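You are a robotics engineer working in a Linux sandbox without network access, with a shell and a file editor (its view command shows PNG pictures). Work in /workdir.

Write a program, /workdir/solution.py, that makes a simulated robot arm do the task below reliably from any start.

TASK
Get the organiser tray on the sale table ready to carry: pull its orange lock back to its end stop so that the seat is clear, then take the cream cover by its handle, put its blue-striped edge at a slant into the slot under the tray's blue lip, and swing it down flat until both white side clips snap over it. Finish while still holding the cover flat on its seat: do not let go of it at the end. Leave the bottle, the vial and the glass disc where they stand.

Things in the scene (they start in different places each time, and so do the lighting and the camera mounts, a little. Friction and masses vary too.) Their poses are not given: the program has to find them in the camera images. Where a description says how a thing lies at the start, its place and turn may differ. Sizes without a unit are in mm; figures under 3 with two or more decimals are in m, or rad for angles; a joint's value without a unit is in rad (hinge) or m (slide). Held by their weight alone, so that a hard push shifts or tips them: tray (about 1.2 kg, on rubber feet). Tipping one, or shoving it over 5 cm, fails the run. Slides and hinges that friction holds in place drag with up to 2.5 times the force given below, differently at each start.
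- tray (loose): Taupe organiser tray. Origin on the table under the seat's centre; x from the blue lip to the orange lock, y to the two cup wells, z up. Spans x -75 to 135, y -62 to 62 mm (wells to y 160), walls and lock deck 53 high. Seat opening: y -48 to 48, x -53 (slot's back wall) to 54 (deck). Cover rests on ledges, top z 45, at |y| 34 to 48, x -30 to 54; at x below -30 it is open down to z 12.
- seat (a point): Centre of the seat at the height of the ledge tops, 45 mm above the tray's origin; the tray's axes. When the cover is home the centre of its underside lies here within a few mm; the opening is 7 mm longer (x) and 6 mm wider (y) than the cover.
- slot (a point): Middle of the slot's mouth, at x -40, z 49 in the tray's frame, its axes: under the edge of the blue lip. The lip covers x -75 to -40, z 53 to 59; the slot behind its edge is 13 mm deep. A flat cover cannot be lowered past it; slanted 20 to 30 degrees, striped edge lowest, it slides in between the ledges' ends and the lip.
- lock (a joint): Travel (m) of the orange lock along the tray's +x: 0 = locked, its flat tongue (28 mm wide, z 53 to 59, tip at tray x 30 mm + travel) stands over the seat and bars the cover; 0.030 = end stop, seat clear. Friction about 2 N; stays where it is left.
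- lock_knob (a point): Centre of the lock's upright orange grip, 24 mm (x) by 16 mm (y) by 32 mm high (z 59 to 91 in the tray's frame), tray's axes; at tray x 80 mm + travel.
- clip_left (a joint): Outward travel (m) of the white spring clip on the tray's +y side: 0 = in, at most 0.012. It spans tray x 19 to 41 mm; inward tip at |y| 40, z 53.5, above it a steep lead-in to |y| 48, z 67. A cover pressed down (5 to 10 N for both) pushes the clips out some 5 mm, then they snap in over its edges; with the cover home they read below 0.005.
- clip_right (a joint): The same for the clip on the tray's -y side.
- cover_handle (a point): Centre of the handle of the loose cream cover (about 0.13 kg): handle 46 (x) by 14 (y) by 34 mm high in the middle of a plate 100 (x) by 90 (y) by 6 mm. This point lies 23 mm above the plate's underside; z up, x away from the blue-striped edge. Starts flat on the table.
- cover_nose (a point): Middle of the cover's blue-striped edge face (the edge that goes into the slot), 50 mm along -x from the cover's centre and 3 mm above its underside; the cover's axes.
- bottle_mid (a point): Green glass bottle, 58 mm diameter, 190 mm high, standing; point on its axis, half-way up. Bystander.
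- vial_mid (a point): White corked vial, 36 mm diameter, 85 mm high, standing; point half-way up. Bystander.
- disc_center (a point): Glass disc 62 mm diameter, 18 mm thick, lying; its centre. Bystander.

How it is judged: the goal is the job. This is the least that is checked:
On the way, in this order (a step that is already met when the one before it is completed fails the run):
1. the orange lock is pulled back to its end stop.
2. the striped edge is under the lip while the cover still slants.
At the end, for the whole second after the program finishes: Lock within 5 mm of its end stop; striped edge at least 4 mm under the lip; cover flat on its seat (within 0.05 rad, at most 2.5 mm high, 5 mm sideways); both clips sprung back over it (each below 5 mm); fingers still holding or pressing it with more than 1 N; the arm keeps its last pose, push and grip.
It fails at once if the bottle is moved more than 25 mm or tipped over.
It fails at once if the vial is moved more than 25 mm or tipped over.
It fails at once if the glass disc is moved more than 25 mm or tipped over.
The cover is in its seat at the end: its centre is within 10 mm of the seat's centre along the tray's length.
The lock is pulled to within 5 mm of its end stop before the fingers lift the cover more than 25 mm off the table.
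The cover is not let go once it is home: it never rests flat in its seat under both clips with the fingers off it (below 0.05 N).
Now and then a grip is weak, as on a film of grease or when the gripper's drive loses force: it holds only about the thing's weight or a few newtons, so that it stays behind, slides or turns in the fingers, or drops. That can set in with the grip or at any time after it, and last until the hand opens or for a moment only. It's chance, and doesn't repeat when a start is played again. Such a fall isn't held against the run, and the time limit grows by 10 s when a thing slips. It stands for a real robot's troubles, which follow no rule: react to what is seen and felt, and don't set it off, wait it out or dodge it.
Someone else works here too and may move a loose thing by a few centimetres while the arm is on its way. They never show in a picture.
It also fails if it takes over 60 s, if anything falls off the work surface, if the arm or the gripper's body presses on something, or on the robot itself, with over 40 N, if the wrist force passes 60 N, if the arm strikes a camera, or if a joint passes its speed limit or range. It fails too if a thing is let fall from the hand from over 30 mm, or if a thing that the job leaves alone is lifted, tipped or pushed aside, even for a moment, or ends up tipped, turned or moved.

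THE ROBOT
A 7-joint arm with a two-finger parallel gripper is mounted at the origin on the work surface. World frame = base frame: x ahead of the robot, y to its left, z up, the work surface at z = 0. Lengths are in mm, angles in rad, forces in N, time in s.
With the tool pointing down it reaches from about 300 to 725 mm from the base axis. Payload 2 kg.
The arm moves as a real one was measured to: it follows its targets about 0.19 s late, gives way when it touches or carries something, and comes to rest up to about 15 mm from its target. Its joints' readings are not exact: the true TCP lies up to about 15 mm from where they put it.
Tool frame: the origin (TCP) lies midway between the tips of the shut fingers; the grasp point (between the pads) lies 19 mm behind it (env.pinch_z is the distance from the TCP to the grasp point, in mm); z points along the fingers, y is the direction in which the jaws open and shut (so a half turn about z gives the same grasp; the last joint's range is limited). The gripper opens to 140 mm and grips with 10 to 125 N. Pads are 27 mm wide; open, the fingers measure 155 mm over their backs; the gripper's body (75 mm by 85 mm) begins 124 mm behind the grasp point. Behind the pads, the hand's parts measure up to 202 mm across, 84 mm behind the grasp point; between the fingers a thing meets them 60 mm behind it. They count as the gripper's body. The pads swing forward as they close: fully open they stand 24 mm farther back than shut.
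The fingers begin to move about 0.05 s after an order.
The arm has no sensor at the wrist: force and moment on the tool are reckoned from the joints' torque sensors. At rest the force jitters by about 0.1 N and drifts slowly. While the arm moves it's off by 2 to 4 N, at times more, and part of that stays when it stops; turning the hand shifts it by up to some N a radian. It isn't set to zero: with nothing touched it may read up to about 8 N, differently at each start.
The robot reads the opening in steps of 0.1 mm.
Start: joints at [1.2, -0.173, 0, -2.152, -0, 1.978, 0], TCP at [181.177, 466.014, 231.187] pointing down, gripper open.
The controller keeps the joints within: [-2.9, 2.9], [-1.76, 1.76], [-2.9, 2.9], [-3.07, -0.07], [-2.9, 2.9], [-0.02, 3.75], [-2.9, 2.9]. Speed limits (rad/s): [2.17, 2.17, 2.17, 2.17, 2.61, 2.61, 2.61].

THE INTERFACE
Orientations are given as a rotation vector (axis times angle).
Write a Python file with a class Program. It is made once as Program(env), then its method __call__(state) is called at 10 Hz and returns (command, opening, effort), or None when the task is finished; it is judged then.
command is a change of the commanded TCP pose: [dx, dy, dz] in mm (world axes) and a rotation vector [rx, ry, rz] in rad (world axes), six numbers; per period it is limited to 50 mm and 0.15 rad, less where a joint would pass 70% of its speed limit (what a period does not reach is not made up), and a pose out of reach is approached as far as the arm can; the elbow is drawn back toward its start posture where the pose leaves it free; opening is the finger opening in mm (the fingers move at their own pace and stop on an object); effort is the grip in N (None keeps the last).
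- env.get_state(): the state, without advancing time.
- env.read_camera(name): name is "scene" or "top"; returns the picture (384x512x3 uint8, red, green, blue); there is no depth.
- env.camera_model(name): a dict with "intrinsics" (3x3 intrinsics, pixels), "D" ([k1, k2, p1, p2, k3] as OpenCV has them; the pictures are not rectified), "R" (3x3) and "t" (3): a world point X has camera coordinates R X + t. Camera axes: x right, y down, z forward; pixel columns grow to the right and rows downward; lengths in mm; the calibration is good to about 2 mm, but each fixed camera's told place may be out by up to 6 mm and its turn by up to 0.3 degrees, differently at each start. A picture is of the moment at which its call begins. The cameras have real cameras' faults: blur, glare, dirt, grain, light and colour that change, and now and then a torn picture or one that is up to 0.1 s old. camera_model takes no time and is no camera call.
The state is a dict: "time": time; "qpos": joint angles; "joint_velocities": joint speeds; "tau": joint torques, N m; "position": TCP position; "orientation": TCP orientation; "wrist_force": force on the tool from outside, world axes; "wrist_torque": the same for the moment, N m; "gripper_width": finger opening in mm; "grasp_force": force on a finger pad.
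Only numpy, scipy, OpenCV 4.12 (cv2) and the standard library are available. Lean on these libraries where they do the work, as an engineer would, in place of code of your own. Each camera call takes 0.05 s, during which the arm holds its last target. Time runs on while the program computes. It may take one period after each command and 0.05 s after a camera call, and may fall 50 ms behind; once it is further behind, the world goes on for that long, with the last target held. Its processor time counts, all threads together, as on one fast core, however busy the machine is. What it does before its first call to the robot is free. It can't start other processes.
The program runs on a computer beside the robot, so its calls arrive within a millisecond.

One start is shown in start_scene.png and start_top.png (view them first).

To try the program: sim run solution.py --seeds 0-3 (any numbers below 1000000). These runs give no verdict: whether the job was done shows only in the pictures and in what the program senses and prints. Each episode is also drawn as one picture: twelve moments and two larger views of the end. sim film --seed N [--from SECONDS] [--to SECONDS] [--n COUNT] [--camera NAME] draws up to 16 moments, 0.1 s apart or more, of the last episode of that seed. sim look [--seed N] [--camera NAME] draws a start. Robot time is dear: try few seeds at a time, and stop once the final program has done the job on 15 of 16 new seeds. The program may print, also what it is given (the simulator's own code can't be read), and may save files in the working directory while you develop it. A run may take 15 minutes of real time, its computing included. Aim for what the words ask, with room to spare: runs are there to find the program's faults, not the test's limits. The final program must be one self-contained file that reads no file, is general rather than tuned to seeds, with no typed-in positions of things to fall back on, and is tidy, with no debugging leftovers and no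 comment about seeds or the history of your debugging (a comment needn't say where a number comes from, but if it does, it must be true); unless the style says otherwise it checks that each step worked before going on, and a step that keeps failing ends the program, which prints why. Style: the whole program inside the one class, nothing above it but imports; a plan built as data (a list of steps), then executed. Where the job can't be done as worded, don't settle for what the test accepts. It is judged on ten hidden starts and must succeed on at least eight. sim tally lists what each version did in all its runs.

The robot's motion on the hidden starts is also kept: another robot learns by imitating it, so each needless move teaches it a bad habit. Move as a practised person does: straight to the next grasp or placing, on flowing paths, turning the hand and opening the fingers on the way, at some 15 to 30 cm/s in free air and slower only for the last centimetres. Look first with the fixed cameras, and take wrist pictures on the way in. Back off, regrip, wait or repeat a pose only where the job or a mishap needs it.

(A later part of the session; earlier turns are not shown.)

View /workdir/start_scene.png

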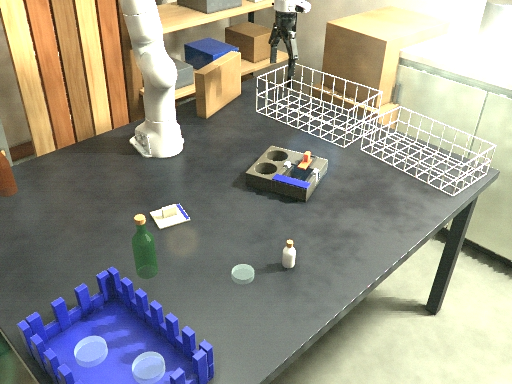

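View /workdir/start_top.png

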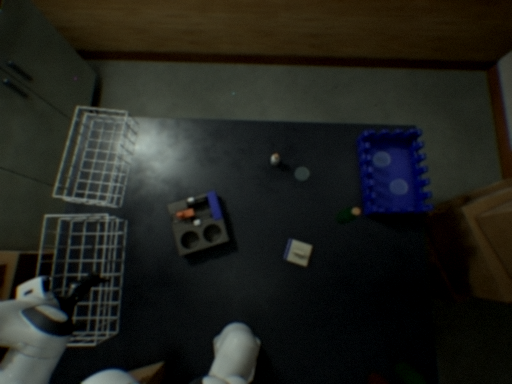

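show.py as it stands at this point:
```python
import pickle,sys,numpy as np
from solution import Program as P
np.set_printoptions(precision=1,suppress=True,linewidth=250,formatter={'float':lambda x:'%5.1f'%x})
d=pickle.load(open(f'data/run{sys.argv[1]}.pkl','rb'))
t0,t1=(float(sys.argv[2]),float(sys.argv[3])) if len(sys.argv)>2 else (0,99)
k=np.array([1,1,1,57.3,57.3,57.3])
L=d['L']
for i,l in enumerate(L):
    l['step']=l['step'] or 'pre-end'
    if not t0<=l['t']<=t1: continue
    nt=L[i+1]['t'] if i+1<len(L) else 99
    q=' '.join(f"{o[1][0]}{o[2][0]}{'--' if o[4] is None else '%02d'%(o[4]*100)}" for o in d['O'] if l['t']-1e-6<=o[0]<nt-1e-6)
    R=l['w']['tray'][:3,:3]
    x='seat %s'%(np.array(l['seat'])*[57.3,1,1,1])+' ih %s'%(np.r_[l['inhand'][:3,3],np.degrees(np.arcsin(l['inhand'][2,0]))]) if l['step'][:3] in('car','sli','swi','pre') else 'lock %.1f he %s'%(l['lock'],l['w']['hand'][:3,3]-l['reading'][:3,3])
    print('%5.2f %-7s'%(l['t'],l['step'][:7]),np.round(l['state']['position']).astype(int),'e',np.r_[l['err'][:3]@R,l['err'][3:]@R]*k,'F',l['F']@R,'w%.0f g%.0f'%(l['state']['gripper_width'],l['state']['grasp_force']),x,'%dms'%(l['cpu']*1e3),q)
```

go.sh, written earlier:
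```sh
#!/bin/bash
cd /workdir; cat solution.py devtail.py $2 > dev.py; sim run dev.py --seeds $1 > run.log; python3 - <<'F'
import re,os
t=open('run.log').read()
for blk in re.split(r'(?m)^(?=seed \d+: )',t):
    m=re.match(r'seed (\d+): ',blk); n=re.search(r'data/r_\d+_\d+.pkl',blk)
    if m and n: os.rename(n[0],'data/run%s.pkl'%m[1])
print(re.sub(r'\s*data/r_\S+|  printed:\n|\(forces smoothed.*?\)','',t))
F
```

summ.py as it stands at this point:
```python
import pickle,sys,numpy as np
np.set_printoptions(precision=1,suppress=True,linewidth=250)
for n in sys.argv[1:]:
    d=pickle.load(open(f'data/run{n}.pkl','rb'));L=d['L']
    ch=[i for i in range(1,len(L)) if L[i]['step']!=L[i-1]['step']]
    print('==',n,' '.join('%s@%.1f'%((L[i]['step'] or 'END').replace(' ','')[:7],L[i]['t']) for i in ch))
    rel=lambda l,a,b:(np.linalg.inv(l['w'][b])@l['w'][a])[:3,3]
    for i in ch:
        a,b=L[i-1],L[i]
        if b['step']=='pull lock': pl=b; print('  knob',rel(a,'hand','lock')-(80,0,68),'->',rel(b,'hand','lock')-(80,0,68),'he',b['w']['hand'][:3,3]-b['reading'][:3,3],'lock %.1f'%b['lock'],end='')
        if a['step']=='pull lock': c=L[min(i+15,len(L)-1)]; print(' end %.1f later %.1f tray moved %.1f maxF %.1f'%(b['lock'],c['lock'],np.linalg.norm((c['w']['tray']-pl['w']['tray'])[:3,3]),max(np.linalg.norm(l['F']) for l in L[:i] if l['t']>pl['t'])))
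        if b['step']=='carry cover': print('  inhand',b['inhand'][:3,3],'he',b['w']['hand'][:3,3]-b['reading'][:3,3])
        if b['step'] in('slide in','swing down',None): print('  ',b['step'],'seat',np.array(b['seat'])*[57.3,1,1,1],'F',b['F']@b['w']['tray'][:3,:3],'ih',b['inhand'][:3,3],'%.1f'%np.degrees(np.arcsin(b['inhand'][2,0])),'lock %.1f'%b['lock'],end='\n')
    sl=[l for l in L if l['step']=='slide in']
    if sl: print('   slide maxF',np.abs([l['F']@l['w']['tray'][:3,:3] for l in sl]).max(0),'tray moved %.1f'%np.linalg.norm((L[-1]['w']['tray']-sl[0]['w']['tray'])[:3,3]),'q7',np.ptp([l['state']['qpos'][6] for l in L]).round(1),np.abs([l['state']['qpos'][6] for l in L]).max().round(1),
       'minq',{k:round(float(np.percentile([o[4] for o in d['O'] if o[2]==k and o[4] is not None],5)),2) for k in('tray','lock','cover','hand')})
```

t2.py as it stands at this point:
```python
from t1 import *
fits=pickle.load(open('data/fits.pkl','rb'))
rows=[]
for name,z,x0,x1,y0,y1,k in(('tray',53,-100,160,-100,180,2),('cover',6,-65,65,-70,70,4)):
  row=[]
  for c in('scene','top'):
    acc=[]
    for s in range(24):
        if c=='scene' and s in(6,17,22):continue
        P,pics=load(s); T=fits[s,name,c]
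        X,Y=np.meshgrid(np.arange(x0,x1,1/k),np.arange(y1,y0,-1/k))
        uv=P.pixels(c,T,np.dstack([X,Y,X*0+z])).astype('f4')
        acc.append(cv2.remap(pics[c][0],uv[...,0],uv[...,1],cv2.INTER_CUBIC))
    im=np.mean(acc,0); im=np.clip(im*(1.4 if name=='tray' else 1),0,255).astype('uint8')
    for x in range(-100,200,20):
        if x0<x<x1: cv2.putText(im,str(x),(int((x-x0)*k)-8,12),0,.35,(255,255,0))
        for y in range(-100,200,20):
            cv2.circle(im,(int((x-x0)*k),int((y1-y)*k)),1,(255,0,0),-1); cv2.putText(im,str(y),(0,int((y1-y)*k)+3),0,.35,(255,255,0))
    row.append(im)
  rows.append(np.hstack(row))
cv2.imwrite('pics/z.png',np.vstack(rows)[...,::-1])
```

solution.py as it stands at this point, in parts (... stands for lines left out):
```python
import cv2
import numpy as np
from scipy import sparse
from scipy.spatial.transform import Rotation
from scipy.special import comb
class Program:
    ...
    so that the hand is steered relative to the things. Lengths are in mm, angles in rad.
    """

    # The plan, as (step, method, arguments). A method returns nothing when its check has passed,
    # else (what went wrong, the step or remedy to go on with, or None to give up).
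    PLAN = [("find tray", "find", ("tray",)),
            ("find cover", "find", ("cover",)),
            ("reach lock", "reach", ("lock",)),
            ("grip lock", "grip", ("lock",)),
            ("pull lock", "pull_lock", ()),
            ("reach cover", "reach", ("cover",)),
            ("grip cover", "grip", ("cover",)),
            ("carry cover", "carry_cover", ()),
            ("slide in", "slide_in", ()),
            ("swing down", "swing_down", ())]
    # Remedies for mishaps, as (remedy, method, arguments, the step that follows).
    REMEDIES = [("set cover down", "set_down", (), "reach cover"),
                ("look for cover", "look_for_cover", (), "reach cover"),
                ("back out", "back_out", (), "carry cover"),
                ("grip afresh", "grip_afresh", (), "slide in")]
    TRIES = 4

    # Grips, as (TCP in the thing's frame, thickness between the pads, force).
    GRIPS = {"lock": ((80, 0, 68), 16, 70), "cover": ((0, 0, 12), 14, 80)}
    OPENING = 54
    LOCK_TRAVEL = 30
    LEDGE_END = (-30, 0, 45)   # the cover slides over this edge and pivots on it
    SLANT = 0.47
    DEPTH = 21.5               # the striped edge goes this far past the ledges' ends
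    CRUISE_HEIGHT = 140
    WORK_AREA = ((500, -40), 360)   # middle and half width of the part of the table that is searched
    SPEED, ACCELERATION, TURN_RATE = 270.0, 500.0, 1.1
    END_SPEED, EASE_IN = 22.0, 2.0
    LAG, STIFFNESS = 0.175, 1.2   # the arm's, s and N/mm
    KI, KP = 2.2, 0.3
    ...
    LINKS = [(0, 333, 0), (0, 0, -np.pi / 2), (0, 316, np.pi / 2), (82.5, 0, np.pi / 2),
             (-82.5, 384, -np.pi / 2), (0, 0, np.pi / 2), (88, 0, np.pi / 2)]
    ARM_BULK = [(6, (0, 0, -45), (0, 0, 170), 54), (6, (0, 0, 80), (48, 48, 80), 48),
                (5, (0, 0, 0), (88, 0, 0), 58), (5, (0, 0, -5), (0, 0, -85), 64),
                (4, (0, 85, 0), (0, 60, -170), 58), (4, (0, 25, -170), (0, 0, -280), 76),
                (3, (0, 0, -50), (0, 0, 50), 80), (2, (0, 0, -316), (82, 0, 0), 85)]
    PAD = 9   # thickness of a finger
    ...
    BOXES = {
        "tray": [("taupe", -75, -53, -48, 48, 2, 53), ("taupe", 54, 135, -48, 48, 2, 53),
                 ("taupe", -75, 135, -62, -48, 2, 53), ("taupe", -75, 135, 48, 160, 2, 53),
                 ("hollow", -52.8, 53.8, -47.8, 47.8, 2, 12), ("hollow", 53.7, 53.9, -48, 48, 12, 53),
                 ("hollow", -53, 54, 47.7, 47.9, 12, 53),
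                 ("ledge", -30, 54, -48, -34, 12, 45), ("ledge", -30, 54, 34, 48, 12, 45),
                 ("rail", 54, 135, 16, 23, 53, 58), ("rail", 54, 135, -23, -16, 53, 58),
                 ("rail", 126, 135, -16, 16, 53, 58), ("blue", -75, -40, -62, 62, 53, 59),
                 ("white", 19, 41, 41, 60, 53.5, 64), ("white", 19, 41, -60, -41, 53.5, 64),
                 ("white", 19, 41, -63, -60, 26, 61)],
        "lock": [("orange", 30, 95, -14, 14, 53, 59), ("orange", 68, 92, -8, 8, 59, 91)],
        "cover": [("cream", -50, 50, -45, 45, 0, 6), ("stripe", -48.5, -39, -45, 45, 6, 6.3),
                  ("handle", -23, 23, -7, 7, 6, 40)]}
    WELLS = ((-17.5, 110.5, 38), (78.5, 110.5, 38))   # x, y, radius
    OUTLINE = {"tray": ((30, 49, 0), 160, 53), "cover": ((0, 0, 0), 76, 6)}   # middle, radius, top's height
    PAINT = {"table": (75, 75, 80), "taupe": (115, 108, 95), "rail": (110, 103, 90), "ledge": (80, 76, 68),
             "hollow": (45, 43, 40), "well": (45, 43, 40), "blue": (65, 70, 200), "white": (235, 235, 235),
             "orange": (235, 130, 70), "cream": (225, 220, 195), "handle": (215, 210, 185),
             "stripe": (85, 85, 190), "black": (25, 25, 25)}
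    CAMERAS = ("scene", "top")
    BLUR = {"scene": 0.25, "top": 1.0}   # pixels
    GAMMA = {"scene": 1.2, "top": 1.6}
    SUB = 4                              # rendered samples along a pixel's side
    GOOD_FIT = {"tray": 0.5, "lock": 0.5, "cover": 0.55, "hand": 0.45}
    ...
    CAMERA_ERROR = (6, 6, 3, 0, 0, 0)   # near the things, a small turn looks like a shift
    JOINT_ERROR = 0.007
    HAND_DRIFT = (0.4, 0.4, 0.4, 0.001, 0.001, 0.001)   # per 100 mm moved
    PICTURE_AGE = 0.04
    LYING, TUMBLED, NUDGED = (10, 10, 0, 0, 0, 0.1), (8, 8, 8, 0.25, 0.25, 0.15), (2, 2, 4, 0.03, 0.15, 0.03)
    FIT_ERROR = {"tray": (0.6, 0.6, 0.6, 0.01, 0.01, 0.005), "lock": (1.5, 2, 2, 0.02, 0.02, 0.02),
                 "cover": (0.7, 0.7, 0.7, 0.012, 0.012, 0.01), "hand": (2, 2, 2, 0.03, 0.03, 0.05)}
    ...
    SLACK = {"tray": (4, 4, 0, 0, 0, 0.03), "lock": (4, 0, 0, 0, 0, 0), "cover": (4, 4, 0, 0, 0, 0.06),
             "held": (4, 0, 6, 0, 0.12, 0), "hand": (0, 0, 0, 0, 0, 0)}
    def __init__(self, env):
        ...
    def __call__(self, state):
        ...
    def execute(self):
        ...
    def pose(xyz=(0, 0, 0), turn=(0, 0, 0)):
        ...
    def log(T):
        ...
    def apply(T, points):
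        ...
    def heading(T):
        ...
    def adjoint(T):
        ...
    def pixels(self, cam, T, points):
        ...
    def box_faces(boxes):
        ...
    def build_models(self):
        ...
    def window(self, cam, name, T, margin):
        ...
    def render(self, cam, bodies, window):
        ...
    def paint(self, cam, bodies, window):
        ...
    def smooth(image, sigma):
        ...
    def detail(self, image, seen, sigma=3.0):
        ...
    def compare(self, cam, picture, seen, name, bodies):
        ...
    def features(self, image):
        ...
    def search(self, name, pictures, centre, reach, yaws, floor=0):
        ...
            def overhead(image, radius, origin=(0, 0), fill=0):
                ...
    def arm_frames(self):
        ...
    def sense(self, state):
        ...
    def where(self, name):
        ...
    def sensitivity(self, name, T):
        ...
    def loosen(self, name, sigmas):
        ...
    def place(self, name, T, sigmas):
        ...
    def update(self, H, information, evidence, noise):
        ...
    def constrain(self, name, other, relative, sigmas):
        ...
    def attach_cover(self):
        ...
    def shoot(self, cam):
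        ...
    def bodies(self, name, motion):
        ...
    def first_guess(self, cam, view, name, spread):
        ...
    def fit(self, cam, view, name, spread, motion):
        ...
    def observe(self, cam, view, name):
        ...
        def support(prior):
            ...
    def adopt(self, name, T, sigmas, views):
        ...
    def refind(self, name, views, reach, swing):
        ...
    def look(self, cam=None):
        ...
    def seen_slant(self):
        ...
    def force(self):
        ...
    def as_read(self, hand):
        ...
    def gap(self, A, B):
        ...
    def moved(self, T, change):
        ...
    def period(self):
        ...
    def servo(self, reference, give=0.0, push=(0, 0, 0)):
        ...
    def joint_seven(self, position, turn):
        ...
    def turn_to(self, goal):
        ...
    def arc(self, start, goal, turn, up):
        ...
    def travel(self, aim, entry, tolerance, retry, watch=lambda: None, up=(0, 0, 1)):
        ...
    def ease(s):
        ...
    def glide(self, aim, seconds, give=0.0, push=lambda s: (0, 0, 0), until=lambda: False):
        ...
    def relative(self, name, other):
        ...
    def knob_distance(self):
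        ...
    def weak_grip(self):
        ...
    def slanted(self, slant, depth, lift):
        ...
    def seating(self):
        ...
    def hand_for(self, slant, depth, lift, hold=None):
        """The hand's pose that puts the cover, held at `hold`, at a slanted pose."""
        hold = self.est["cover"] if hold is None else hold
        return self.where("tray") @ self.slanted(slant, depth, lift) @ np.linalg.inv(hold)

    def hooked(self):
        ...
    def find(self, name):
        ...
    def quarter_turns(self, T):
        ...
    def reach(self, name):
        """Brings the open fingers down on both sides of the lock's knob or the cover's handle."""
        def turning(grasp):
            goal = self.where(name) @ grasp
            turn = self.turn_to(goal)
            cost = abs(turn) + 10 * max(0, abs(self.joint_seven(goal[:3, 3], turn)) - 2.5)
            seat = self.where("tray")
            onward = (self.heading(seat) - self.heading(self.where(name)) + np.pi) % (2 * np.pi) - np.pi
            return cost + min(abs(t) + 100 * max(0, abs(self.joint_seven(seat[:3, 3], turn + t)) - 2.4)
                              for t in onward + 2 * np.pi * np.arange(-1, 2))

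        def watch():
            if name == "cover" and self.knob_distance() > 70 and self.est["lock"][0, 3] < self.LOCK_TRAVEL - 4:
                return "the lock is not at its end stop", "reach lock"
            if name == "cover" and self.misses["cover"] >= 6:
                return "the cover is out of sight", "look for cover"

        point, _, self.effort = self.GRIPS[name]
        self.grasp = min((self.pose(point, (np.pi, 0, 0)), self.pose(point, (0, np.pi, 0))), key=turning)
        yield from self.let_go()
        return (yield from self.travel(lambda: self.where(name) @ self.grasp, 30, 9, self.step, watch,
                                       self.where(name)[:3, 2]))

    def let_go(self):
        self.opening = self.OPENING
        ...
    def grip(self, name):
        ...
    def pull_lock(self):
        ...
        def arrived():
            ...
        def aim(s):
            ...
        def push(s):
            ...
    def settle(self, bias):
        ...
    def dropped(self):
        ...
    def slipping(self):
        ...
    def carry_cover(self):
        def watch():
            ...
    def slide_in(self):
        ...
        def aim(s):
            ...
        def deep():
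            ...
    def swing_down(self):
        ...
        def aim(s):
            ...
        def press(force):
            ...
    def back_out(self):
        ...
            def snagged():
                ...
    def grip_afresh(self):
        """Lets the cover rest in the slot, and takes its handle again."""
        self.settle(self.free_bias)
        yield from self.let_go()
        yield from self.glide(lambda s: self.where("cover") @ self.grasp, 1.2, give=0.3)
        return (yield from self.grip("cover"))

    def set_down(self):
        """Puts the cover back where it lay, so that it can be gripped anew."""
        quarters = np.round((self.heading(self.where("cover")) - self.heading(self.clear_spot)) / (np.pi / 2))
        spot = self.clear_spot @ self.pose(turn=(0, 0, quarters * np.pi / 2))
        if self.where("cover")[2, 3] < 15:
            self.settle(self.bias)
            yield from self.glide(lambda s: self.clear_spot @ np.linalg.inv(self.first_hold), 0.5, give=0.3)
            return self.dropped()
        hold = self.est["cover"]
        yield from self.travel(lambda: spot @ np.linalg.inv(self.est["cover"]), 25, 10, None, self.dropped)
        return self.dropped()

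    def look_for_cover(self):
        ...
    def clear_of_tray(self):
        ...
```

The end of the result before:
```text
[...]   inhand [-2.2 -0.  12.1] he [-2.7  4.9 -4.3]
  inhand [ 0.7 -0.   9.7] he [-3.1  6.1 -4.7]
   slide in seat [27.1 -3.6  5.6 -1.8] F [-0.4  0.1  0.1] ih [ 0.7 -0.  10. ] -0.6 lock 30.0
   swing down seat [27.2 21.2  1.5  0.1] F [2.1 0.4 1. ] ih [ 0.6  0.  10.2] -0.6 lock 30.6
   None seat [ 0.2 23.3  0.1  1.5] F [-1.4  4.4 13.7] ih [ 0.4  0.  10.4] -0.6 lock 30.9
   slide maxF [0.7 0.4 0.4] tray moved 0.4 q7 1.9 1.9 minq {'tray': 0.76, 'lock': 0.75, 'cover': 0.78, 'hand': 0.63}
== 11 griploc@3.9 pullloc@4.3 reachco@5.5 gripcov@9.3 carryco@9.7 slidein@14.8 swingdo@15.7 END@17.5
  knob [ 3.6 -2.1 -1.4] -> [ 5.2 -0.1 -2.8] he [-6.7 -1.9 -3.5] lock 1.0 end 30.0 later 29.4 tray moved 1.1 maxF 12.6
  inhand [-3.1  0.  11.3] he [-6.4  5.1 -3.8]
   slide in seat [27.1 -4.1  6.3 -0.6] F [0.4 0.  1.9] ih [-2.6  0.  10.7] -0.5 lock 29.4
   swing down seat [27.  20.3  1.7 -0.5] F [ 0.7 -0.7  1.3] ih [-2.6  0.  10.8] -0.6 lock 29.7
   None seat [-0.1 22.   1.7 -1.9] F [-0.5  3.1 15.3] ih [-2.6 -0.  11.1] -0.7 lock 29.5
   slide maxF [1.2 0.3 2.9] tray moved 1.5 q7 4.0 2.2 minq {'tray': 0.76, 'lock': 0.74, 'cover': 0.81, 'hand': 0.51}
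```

```bash
cd /workdir; cat > ends.py <<'E'
import sys,glob,cv2,numpy as np,pickle,os
from solution import Program
ims=[]
for n in sys.argv[1:]:
    f=max(glob.glob(f'pics/film_*_{n}.png'),key=os.path.getmtime); im=cv2.imread(f)[675:,600:]
    d=pickle.load(open(f'data/run{n}.pkl','rb'));P=Program.__new__(Program);P.K=d['K'];P.est=d['pics'][-1]['est']
    u,v=P.pixels('scene',d['L'][-1]['w']['tray'],(15,0,50))*600/512
    o=cv2.warpAffine(im,np.array([[5,0,220.-5*u],[0,5,190-5*v]]),(440,340),flags=cv2.INTER_CUBIC); cv2.putText(o,n,(5,22),0,.8,(0,255,255),2); ims.append(o)
while len(ims)%4: ims.append(ims[0]*0)
cv2.imwrite('pics/z.png',np.vstack([np.hstack(ims[i:i+4]) for i in range(0,len(ims),4)]))
E
cat > prof.py <<'E'
import sys,cv2,numpy as np,pickle
from solution import Program
P=Program.__new__(Program);rows=[]
for n in sys.argv[1:]:
    L=pickle.load(open(f'data/run{n}.pkl','rb'))['L'];im=np.full((260,1700,3),255,'uint8')
    t=np.array([l['t'] for l in L]);g=np.array([P.gap(b['reading'],a['reading']) for a,b in zip(L,L[1:])])/np.diff(t)[:,None];X=np.array([l['reading'][:3,3] for l in L])
    for y in(100,200,300):cv2.line(im,(0,int(250-y*.7)),(1700,int(250-y*.7)),(220,220,220))
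    for y,c in((np.linalg.norm(g[:,:3],axis=1),(0,0,0)),(np.linalg.norm(g[:,3:],axis=1)*100,(0,0,255)),(X[1:,2],(255,0,0))): cv2.polylines(im,[np.c_[t[1:]*65,250-y*.7].astype('int32')],0,c,1,cv2.LINE_AA)
    for a,b in zip(L,L[1:]):
        if a['step']!=b['step']: cv2.putText(im,(b['step'] or 'end')[:4],(int(b['t']*65),12),0,.4,(0,128,0));cv2.line(im,(int(b['t']*65),15),(int(b['t']*65),250),(180,230,180))
    cv2.putText(im,n,(1650,40),0,.7,(0,0,0),2)
    cv2.polylines(im,[np.c_[1560-X[:,1]*.3,250-(X[:,0]-150)*.4].astype('int32')],0,(0,0,0),1,cv2.LINE_AA);cv2.polylines(im,[np.c_[1560-X[:,1]*.3,255-X[:,2]*.3].astype('int32')],0,(255,0,0),1,cv2.LINE_AA)
    rows.append(im)
cv2.imwrite('pics/p.png',np.vstack(rows))
E
python3 ends.py 4 5 6 7 8 9 10 11; python3 prof.py 7 8 9 10 11; python3 show.py 9 12 15.4 | cut -c1-180
```

View /workdir/pics/z.png

View /workdir/pics/p.png

```text
12.03 carry c [485  10 143] e [ -0.2  -0.2  -0.2   0.1  -0.1  -0.1] F [  0.0   0.0   0.0] w11 g79 seat [ 18.5  37.9  85.4 -20.8] ih [ -2.3  -0.0  12.0  -0.6] 49ms st76 sl82 sc79 sh
12.18 carry c [478  22 142] e [ -0.9  -1.3  -0.6  -0.0  -0.0   0.1] F [  0.0   0.0   0.0] w11 g79 seat [ 21.3  20.7  78.3 -21.4] ih [ -2.3  -0.0  12.0  -0.6] 30ms tt81 tl83 tc--
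12.33 carry c [472  34 139] e [ -0.9  -2.6  -1.1  -0.1   0.1  -0.4] F [  0.0   0.0   0.0] w11 g79 seat [ 23.9   4.4  69.5 -16.8] ih [ -2.6   0.0  11.7  -0.6] 49ms st75 sl88 sc83 sh
12.48 carry c [465  46 135] e [ -2.7  -4.6  -1.4  -0.6   0.4   0.0] F [  0.0   0.0   0.0] w11 g79 seat [ 26.0  -9.3  59.4  -8.2] ih [ -2.6   0.0  11.7  -0.7] 47ms st73 sl90 sc83 sh
12.63 carry c [459  54 131] e [ -4.9  -7.2  -2.7  -1.1   0.8   0.4] F [  0.0   0.0   0.0] w11 g79 seat [ 27.3 -18.1  50.2   1.7] ih [ -2.6   0.0  11.7  -0.7] 29ms tt81 tl86 tc--
12.78 carry c [457  59 126] e [ -4.5  -7.1  -4.5  -1.0   0.7   0.6] F [  0.0   0.0   0.0] w11 g79 seat [ 27.7 -20.5  42.7   6.4] ih [ -2.8   0.0  11.6  -0.7] 49ms st72 sl92 sc84 sh
12.93 carry c [457  61 117] e [ -2.8  -5.5  -6.5  -0.5   0.4   0.8] F [  0.0   0.0   0.0] w11 g79 seat [ 27.5 -18.3  34.7   6.2] ih [ -2.8   0.0  11.6  -0.8] 51ms st73 sl93 sc84 sh
13.08 carry c [458  62 107] e [ -1.5  -4.5  -5.9  -0.5   0.1   1.4] F [  0.0   0.0   0.0] w11 g79 seat [ 27.1 -13.5  25.5   5.9] ih [ -2.8   0.0  11.6  -0.8] 28ms tt82 tl-- tc--
13.23 carry c [459  62  97] e [ -1.2  -3.4  -3.0  -0.7  -0.1   1.6] F [ -0.9   0.5  -0.8] w11 g79 seat [ 26.9  -9.0  16.7   5.1] ih [ -3.0   0.0  11.5  -0.8] 50ms st78 sl92 sc84 sh
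13.38 carry c [459  63  90] e [ -1.3  -3.4   1.1  -0.8  -0.1   1.2] F [ -0.5   0.9  -1.0] w11 g79 seat [ 26.9  -6.3  10.6   4.9] ih [ -3.1   0.0  11.4  -0.8] 51ms st76 sl88 sc81 sh
13.53 carry c [459  63  88] e [ -1.4  -3.3   3.0  -0.6  -0.0   0.7] F [ -0.4   0.7  -0.9] w11 g79 seat [ 26.9  -5.6   8.8   4.3] ih [ -3.1   0.0  11.4  -0.8] 39ms tt85 tl-- tc--
13.68 carry c [459  63  89] e [ -1.3  -2.7   2.7  -0.3  -0.0   0.3] F [ -0.3   0.7  -1.2] w11 g79 seat [ 26.9  -5.8   9.1   3.2] ih [ -3.2   0.0  11.3  -0.8] 54ms st75 sl89 sc80 sh
13.83 carry c [461  63  89] e [ -0.8  -1.5   1.9  -0.1  -0.0   0.2] F [ -0.5   0.8  -1.3] w11 g79 seat [ 26.9  -5.9  10.0   1.8] ih [ -3.3   0.0  11.3  -0.8] 55ms st76 sl92 sc83 sh
13.98 carry c [462  63  90] e [ -0.5  -0.1   0.8   0.0  -0.1   0.1] F [ -0.6   0.6  -1.5] w11 g79 seat [ 26.9  -6.0  11.0   0.2] ih [ -3.3   0.0  11.3  -0.8] 29ms tt86 tl-- tc--
14.13 carry c [462  63  90] e [ -0.7   0.2  -2.1   0.1  -0.0   0.1] F [ -0.4   0.8  -1.4] w11 g79 seat [ 26.9  -6.1  10.6  -0.2] ih [ -3.4   0.0  11.3  -0.8] 53ms st75 sl92 sc83 sh
14.28 carry c [463  63  88] e [ -0.9   0.6  -4.0   0.1  -0.0   0.0] F [ -0.2   0.2  -1.5] w11 g79 seat [ 27.0  -5.3   8.5  -0.6] ih [ -3.5   0.0  11.2  -0.8] 56ms st74 sl92 sc82 sh
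14.43 slide i [463  63  85] e [ -1.4   0.1  -3.1   0.0   0.0  -0.0] F [ -0.8  -0.3  -1.3] w11 g79 seat [ 27.0  -3.8   5.7  -0.2] ih [ -3.5   0.0  11.2  -0.8] 30ms tt83 tl-- tc--
14.58 slide i [462  63  82] e [ -1.1  -0.1  -0.7  -0.1  -0.0  -0.0] F [ -0.4  -0.3  -1.1] w11 g79 seat [ 27.0  -2.6   3.7   0.1] ih [ -3.5   0.0  11.1  -0.9] 58ms st73 sl91 sc79 sh
14.73 slide i [463  62  80] e [ -1.8   0.1   0.5  -0.0  -0.1  -0.1] F [ -0.3  -0.2  -0.6] w11 g79 seat [ 27.0  -0.6   2.4  -0.1] ih [ -3.6   0.0  11.1  -0.9] 56ms st73 sl91 sc78 sh
14.88 slide i [463  58  77] e [ -2.2  -0.3   0.4   0.0  -0.1  -0.1] F [  0.6  -0.2  -0.7] w11 g79 seat [ 26.9   3.8   1.5   0.3] ih [ -3.6   0.0  11.1  -0.9] 28ms tt80 tl88 tc--
15.03 slide i [463  53  74] e [ -2.4  -1.2   0.2   0.1  -0.1  -0.0] F [  0.5  -0.2  -0.5] w11 g79 seat [ 26.9  10.2   1.1   1.1] ih [ -3.6   0.0  11.1  -0.9] 56ms st72 sl89 sc76 sh
15.18 slide i [464  47  71] e [ -1.5  -1.6  -0.0   0.1   0.0   0.1] F [  0.5  -0.6  -0.4] w11 g79 seat [ 27.1  16.8   1.2   1.2] ih [ -3.6   0.0  11.1  -0.9] 45ms st72 sl84 sc77 sh
15.33 swing d [466  43  69] e [ -1.4  -0.4   0.0   0.1   0.1   0.1] F [  0.5  -0.2  -0.9] w11 g79 seat [ 27.1  21.5   1.1   0.2] ih [ -3.6   0.0  11.1  -0.9] 34ms tt79 tl76 tc--
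Traceback (most recent call last):
  File "/workdir/ends.py", line 6, in <module>
    d=pickle.load(open(f'data/run{n}.pkl','rb'));P=Program.__new__(Program);P.K=d['K'];P.est=d['pics'][-1]['est']
                                                                                             ~~~~~~~~~~~~~^^^^^^^
KeyError: 'est'
```

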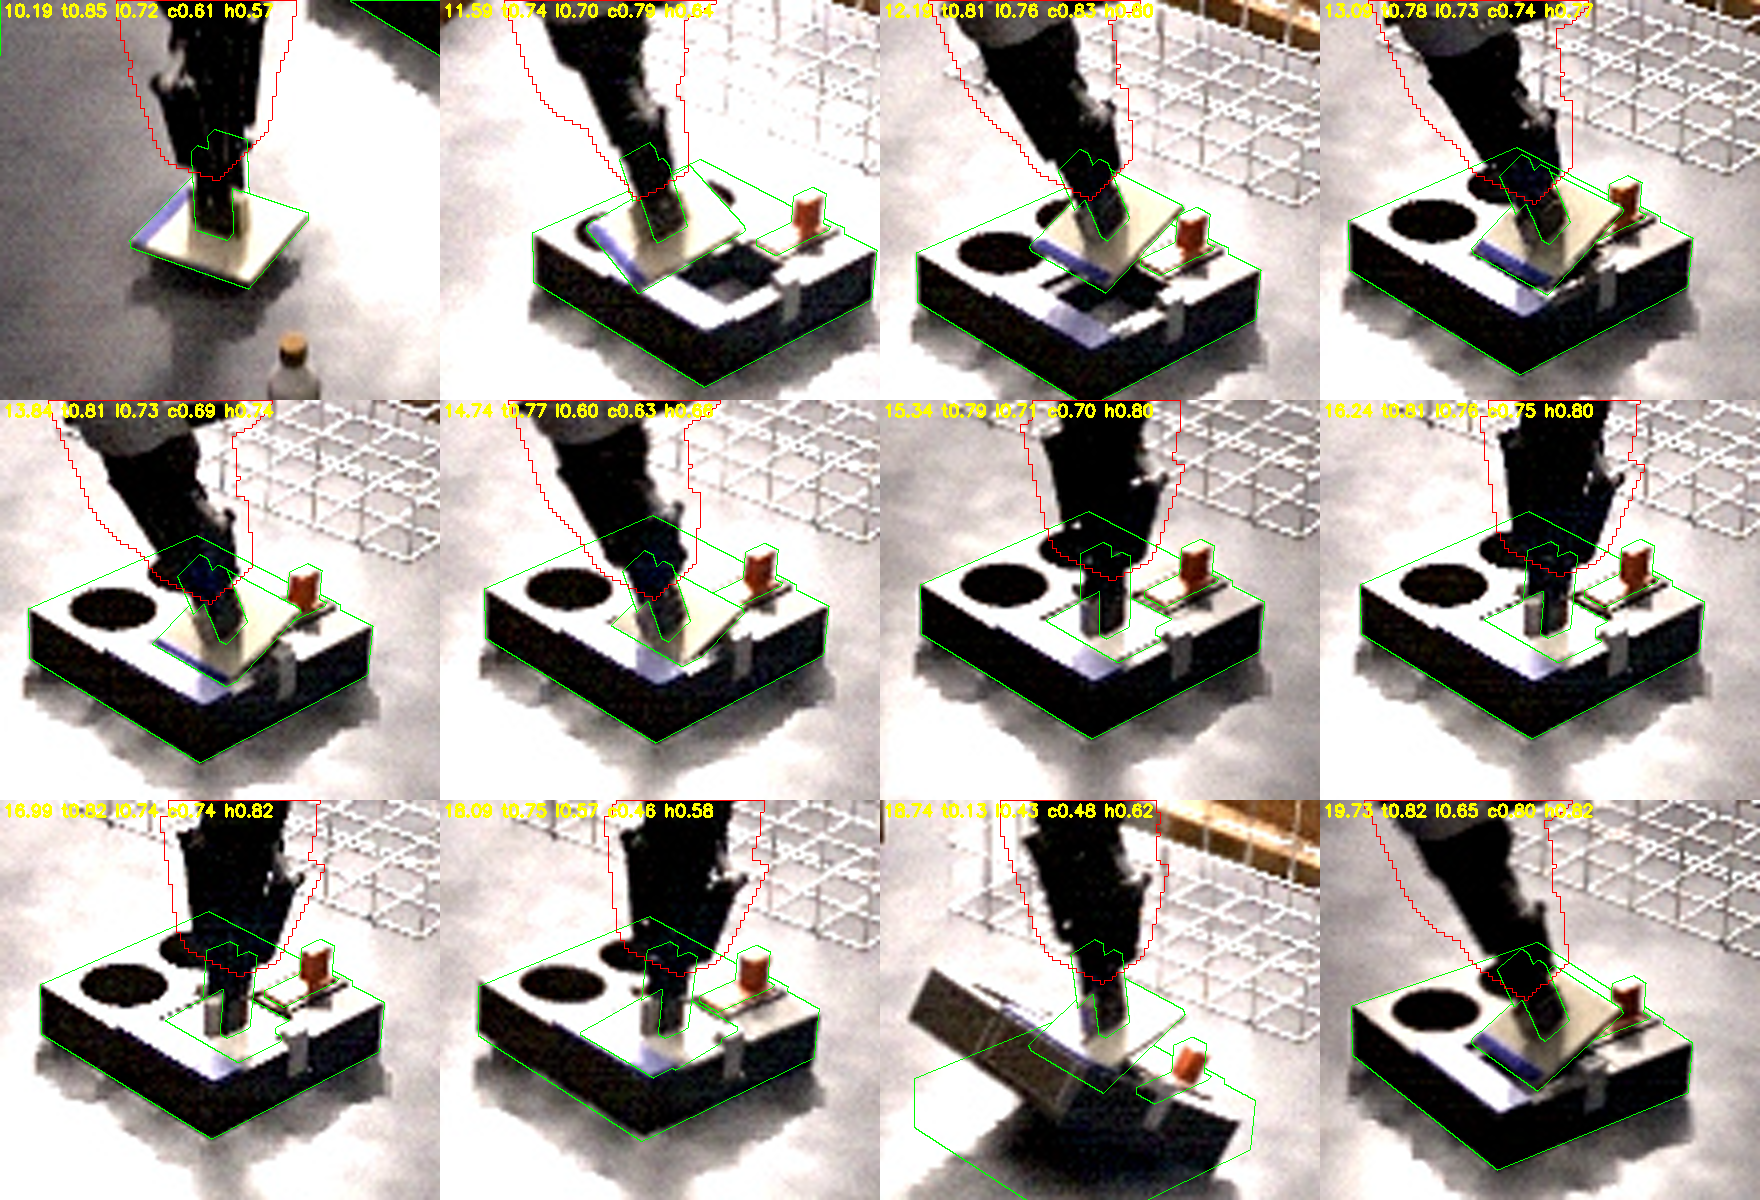

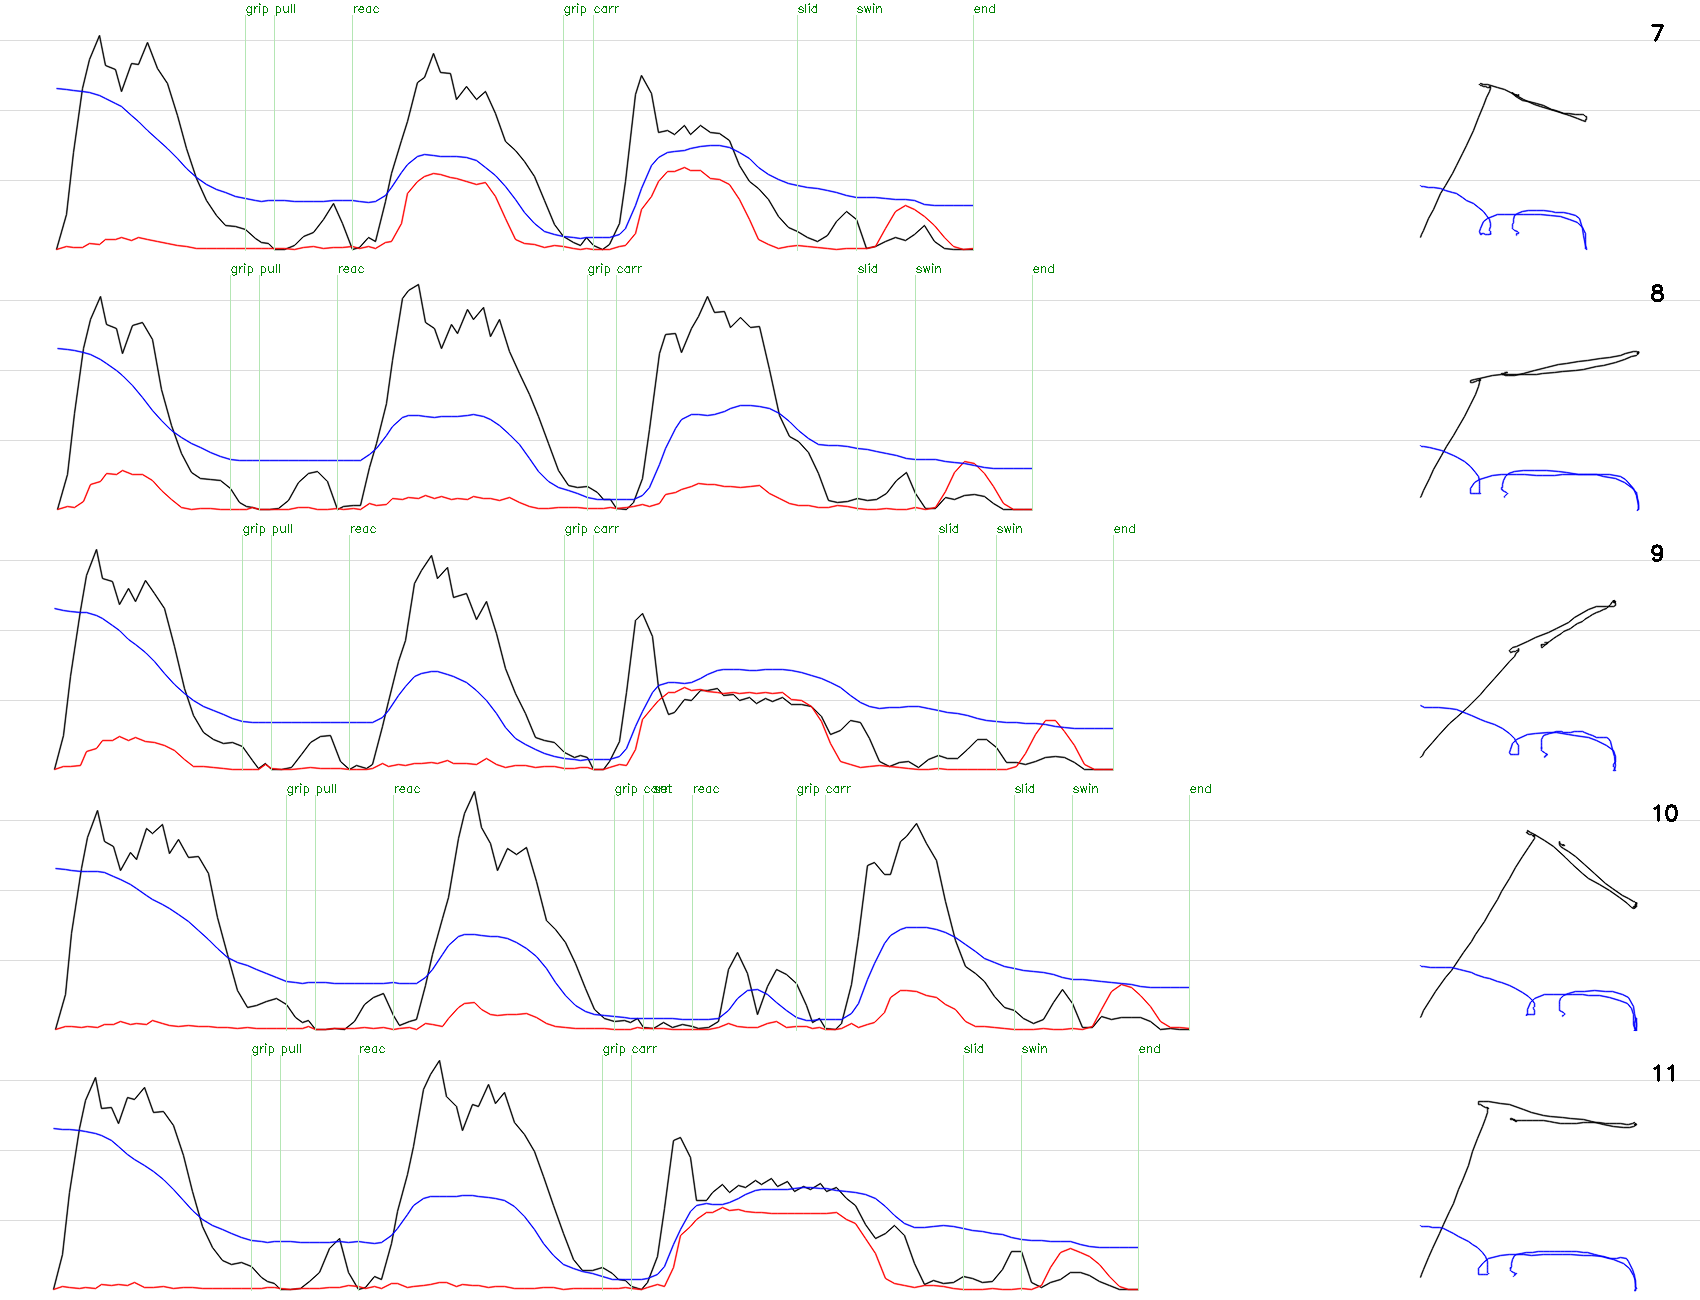

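```bash
cd /workdir; sed -i "s/P.est=d\['pics'\]\[-1\]\['est'\]/P.est=[p for p in d['pics'] if 'est' in p][-1]['est']/" ends.py; python3 ends.py 4 5 6 7 8 9 10 11; cp pics/z.png pics/z2.png
python3 - <<'E'
s=open('solution.py').read()
def rep(a,b,n=1):
    global s
    assert s.count(a)>=1,a
    s=s.replace(a,b)
rep('''        yield from self.let_go()
        return (yield from self.travel(''','''        yield from self.let_go()
        miss = self.gap(self.where(name) @ self.grasp, self.where("hand"))
        if np.linalg.norm(miss[:3]) < 9 and np.linalg.norm(miss[3:]) < 0.15:   # already round it
            yield from self.glide(lambda s: self.where(name) @ self.grasp, 0.3)
            return None
        return (yield from self.travel(''')
rep('''        hold = self.est["cover"]
        yield from self.travel(lambda: spot''','''        yield from self.travel(lambda: spot''')
open('solution.py','w').write(s)
E
cat > inj.py <<'E'
Dev=Program
class Program(Dev):
    n=0
    def __call__(s,st):
        carry=s.step=='carry cover'
        if FAULT=='weak' and carry and s.n<6 and (s.n or np.linalg.norm((s.where('cover')-s.clear_spot)[:2,3])>120): s.n+=1; st=dict(st,grasp_force=5.); s.weak_grip=lambda:s.n<6
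        if FAULT=='tray' and (s.n==0 and s.step=='reach lock' and s.knob_distance()<90 or s.n==1 and carry and s.seating()[2]<60 and abs(s.seating()[3])<20 and s.seating()[0]>.4):
            s.n+=1; s.est['tray']=s.est['tray']@s.pose((18,-20,0),(0,0,.08))
        if FAULT=='side' and s.n==0 and carry:
            s.n=1; s.slanted=lambda *a:s.pose((0,5.5,0))@Base.slanted(s,*a)
        if FAULT=='side' and s.n==1 and s.step=='back out': s.n=2; del s.slanted
        if FAULT=='lock' and s.n==0 and s.step=='pull lock' and s.est['lock'][0,3]>10: s.n=1
        if FAULT=='lock' and s.n==1 and s.step=='reach cover': s.n=2
        if FAULT=='lock' and s.n==1: st=dict(st,gripper_width=14.)
        if FAULT=='doubt' and s.n==0:
            s.n=1; k=[0]
            def f(): k[0]+=1; return .09 if k[0]<3 else Base.seen_slant(s)
            s.seen_slant=f
        r=Dev.__call__(s,st)
        if r is None: return r
        if FAULT=='lock' and s.n==1: return r[0],24,r[2]
        go={'droptable':carry and s.where('cover')[2,3]>8,'dropseat':carry and s.seating()[2]<18 and s.seating()[0]>.4 and abs(s.seating()[3])<10,'dropslot':s.step=='slide in' and s.seating()[1]>14}.get(FAULT)
        if (go or s.n) and go is not None and s.n<1: s.n+=1; s.k=0
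        if go is not None and s.n and s.k<2: s.k+=1; return r[0],20,r[2]
        return r
E
cat > inj.sh <<'E'
cd /workdir; (echo "FAULT='$1'"; cat inj.py) > /tmp/x.py; echo "### $1"; ./go.sh $2 /tmp/x.py
E
bash inj.sh weak 12; bash inj.sh tray 13; bash inj.sh side 14; bash inj.sh lock 15; bash inj.sh dropseat 16; bash inj.sh doubt 17
```

View /workdir/pics/z2.png

```text
### weak
seed 12: ran (20.65 s, 0.6 s of it while the program computed)
  peaks : {'wrist_N': 13.42, 'joint_speed': 0.39}
    12.1 s, carry cover: the grip is giving way
    16.4 s, carry cover: the grip is giving way
    17.8 s, carry cover: the grip is giving way
    19.2 s, carry cover: the grip is giving way
    Stopped: 'carry cover' cannot be completed.
seed 12 drawn, picture: /workdir/pics/film_45_12.png
1 run

### tray
seed 13: ran (25.08 s, 0.83 s of it while the program computed)
  peaks : {'wrist_N': 19.28, 'joint_speed': 0.51}; upsets: ['cover was moved 32 mm at 6.3 s']
    15.6 s, slide in: the edge is only 3 mm past the ledges
    Done after 23.5 s: the cover is home and held.
seed 13 drawn, picture: /workdir/pics/film_46_13.png
1 run

### side
seed 14: ran (19.14 s, 0.64 s of it while the program computed)
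  peaks : {'wrist_N': 11.78, 'joint_speed': 0.54}
    Done after 17.7 s: the cover is home and held.
seed 14 drawn, picture: /workdir/pics/film_47_14.png
1 run

### lock
seed 15: ran (18.55 s, 0.6 s of it while the program computed)
  peaks : {'wrist_N': 18.97, 'joint_speed': 0.53}
    Done after 17.1 s: the cover is home and held.
seed 15 drawn, picture: /workdir/pics/film_48_15.png
1 run

### dropseat
seed 16: ran (25.16 s, 1.76 s of it while the program computed)
  peaks : {'wrist_N': 23.8, 'joint_speed': 0.47}; upsets: ['cover was moved 20 mm at 7.3 s']
    16.4 s, slide in: the edge is only -3 mm past the ledges
    18.0 s, carry cover: met something on the way down
    19.3 s, carry cover: met something on the way down
    20.7 s, carry cover: met something on the way down
    23.6 s, carry cover: met something on the way down
    Stopped: 'carry cover' cannot be completed.
seed 16 drawn, picture: /workdir/pics/film_49_16.png
1 run

### doubt
seed 17: ran (22.23 s, 0.63 s of it while the program computed)
  peaks : {'wrist_N': 23.83, 'joint_speed': 0.33}
    18.4 s, swing down: the cover does not lie flat
    19.1 s, back out: the clips are holding the cover
    Done after 20.8 s: the cover is home and held.
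seed 17 drawn, picture: /workdir/pics/film_50_17.png
1 run
```

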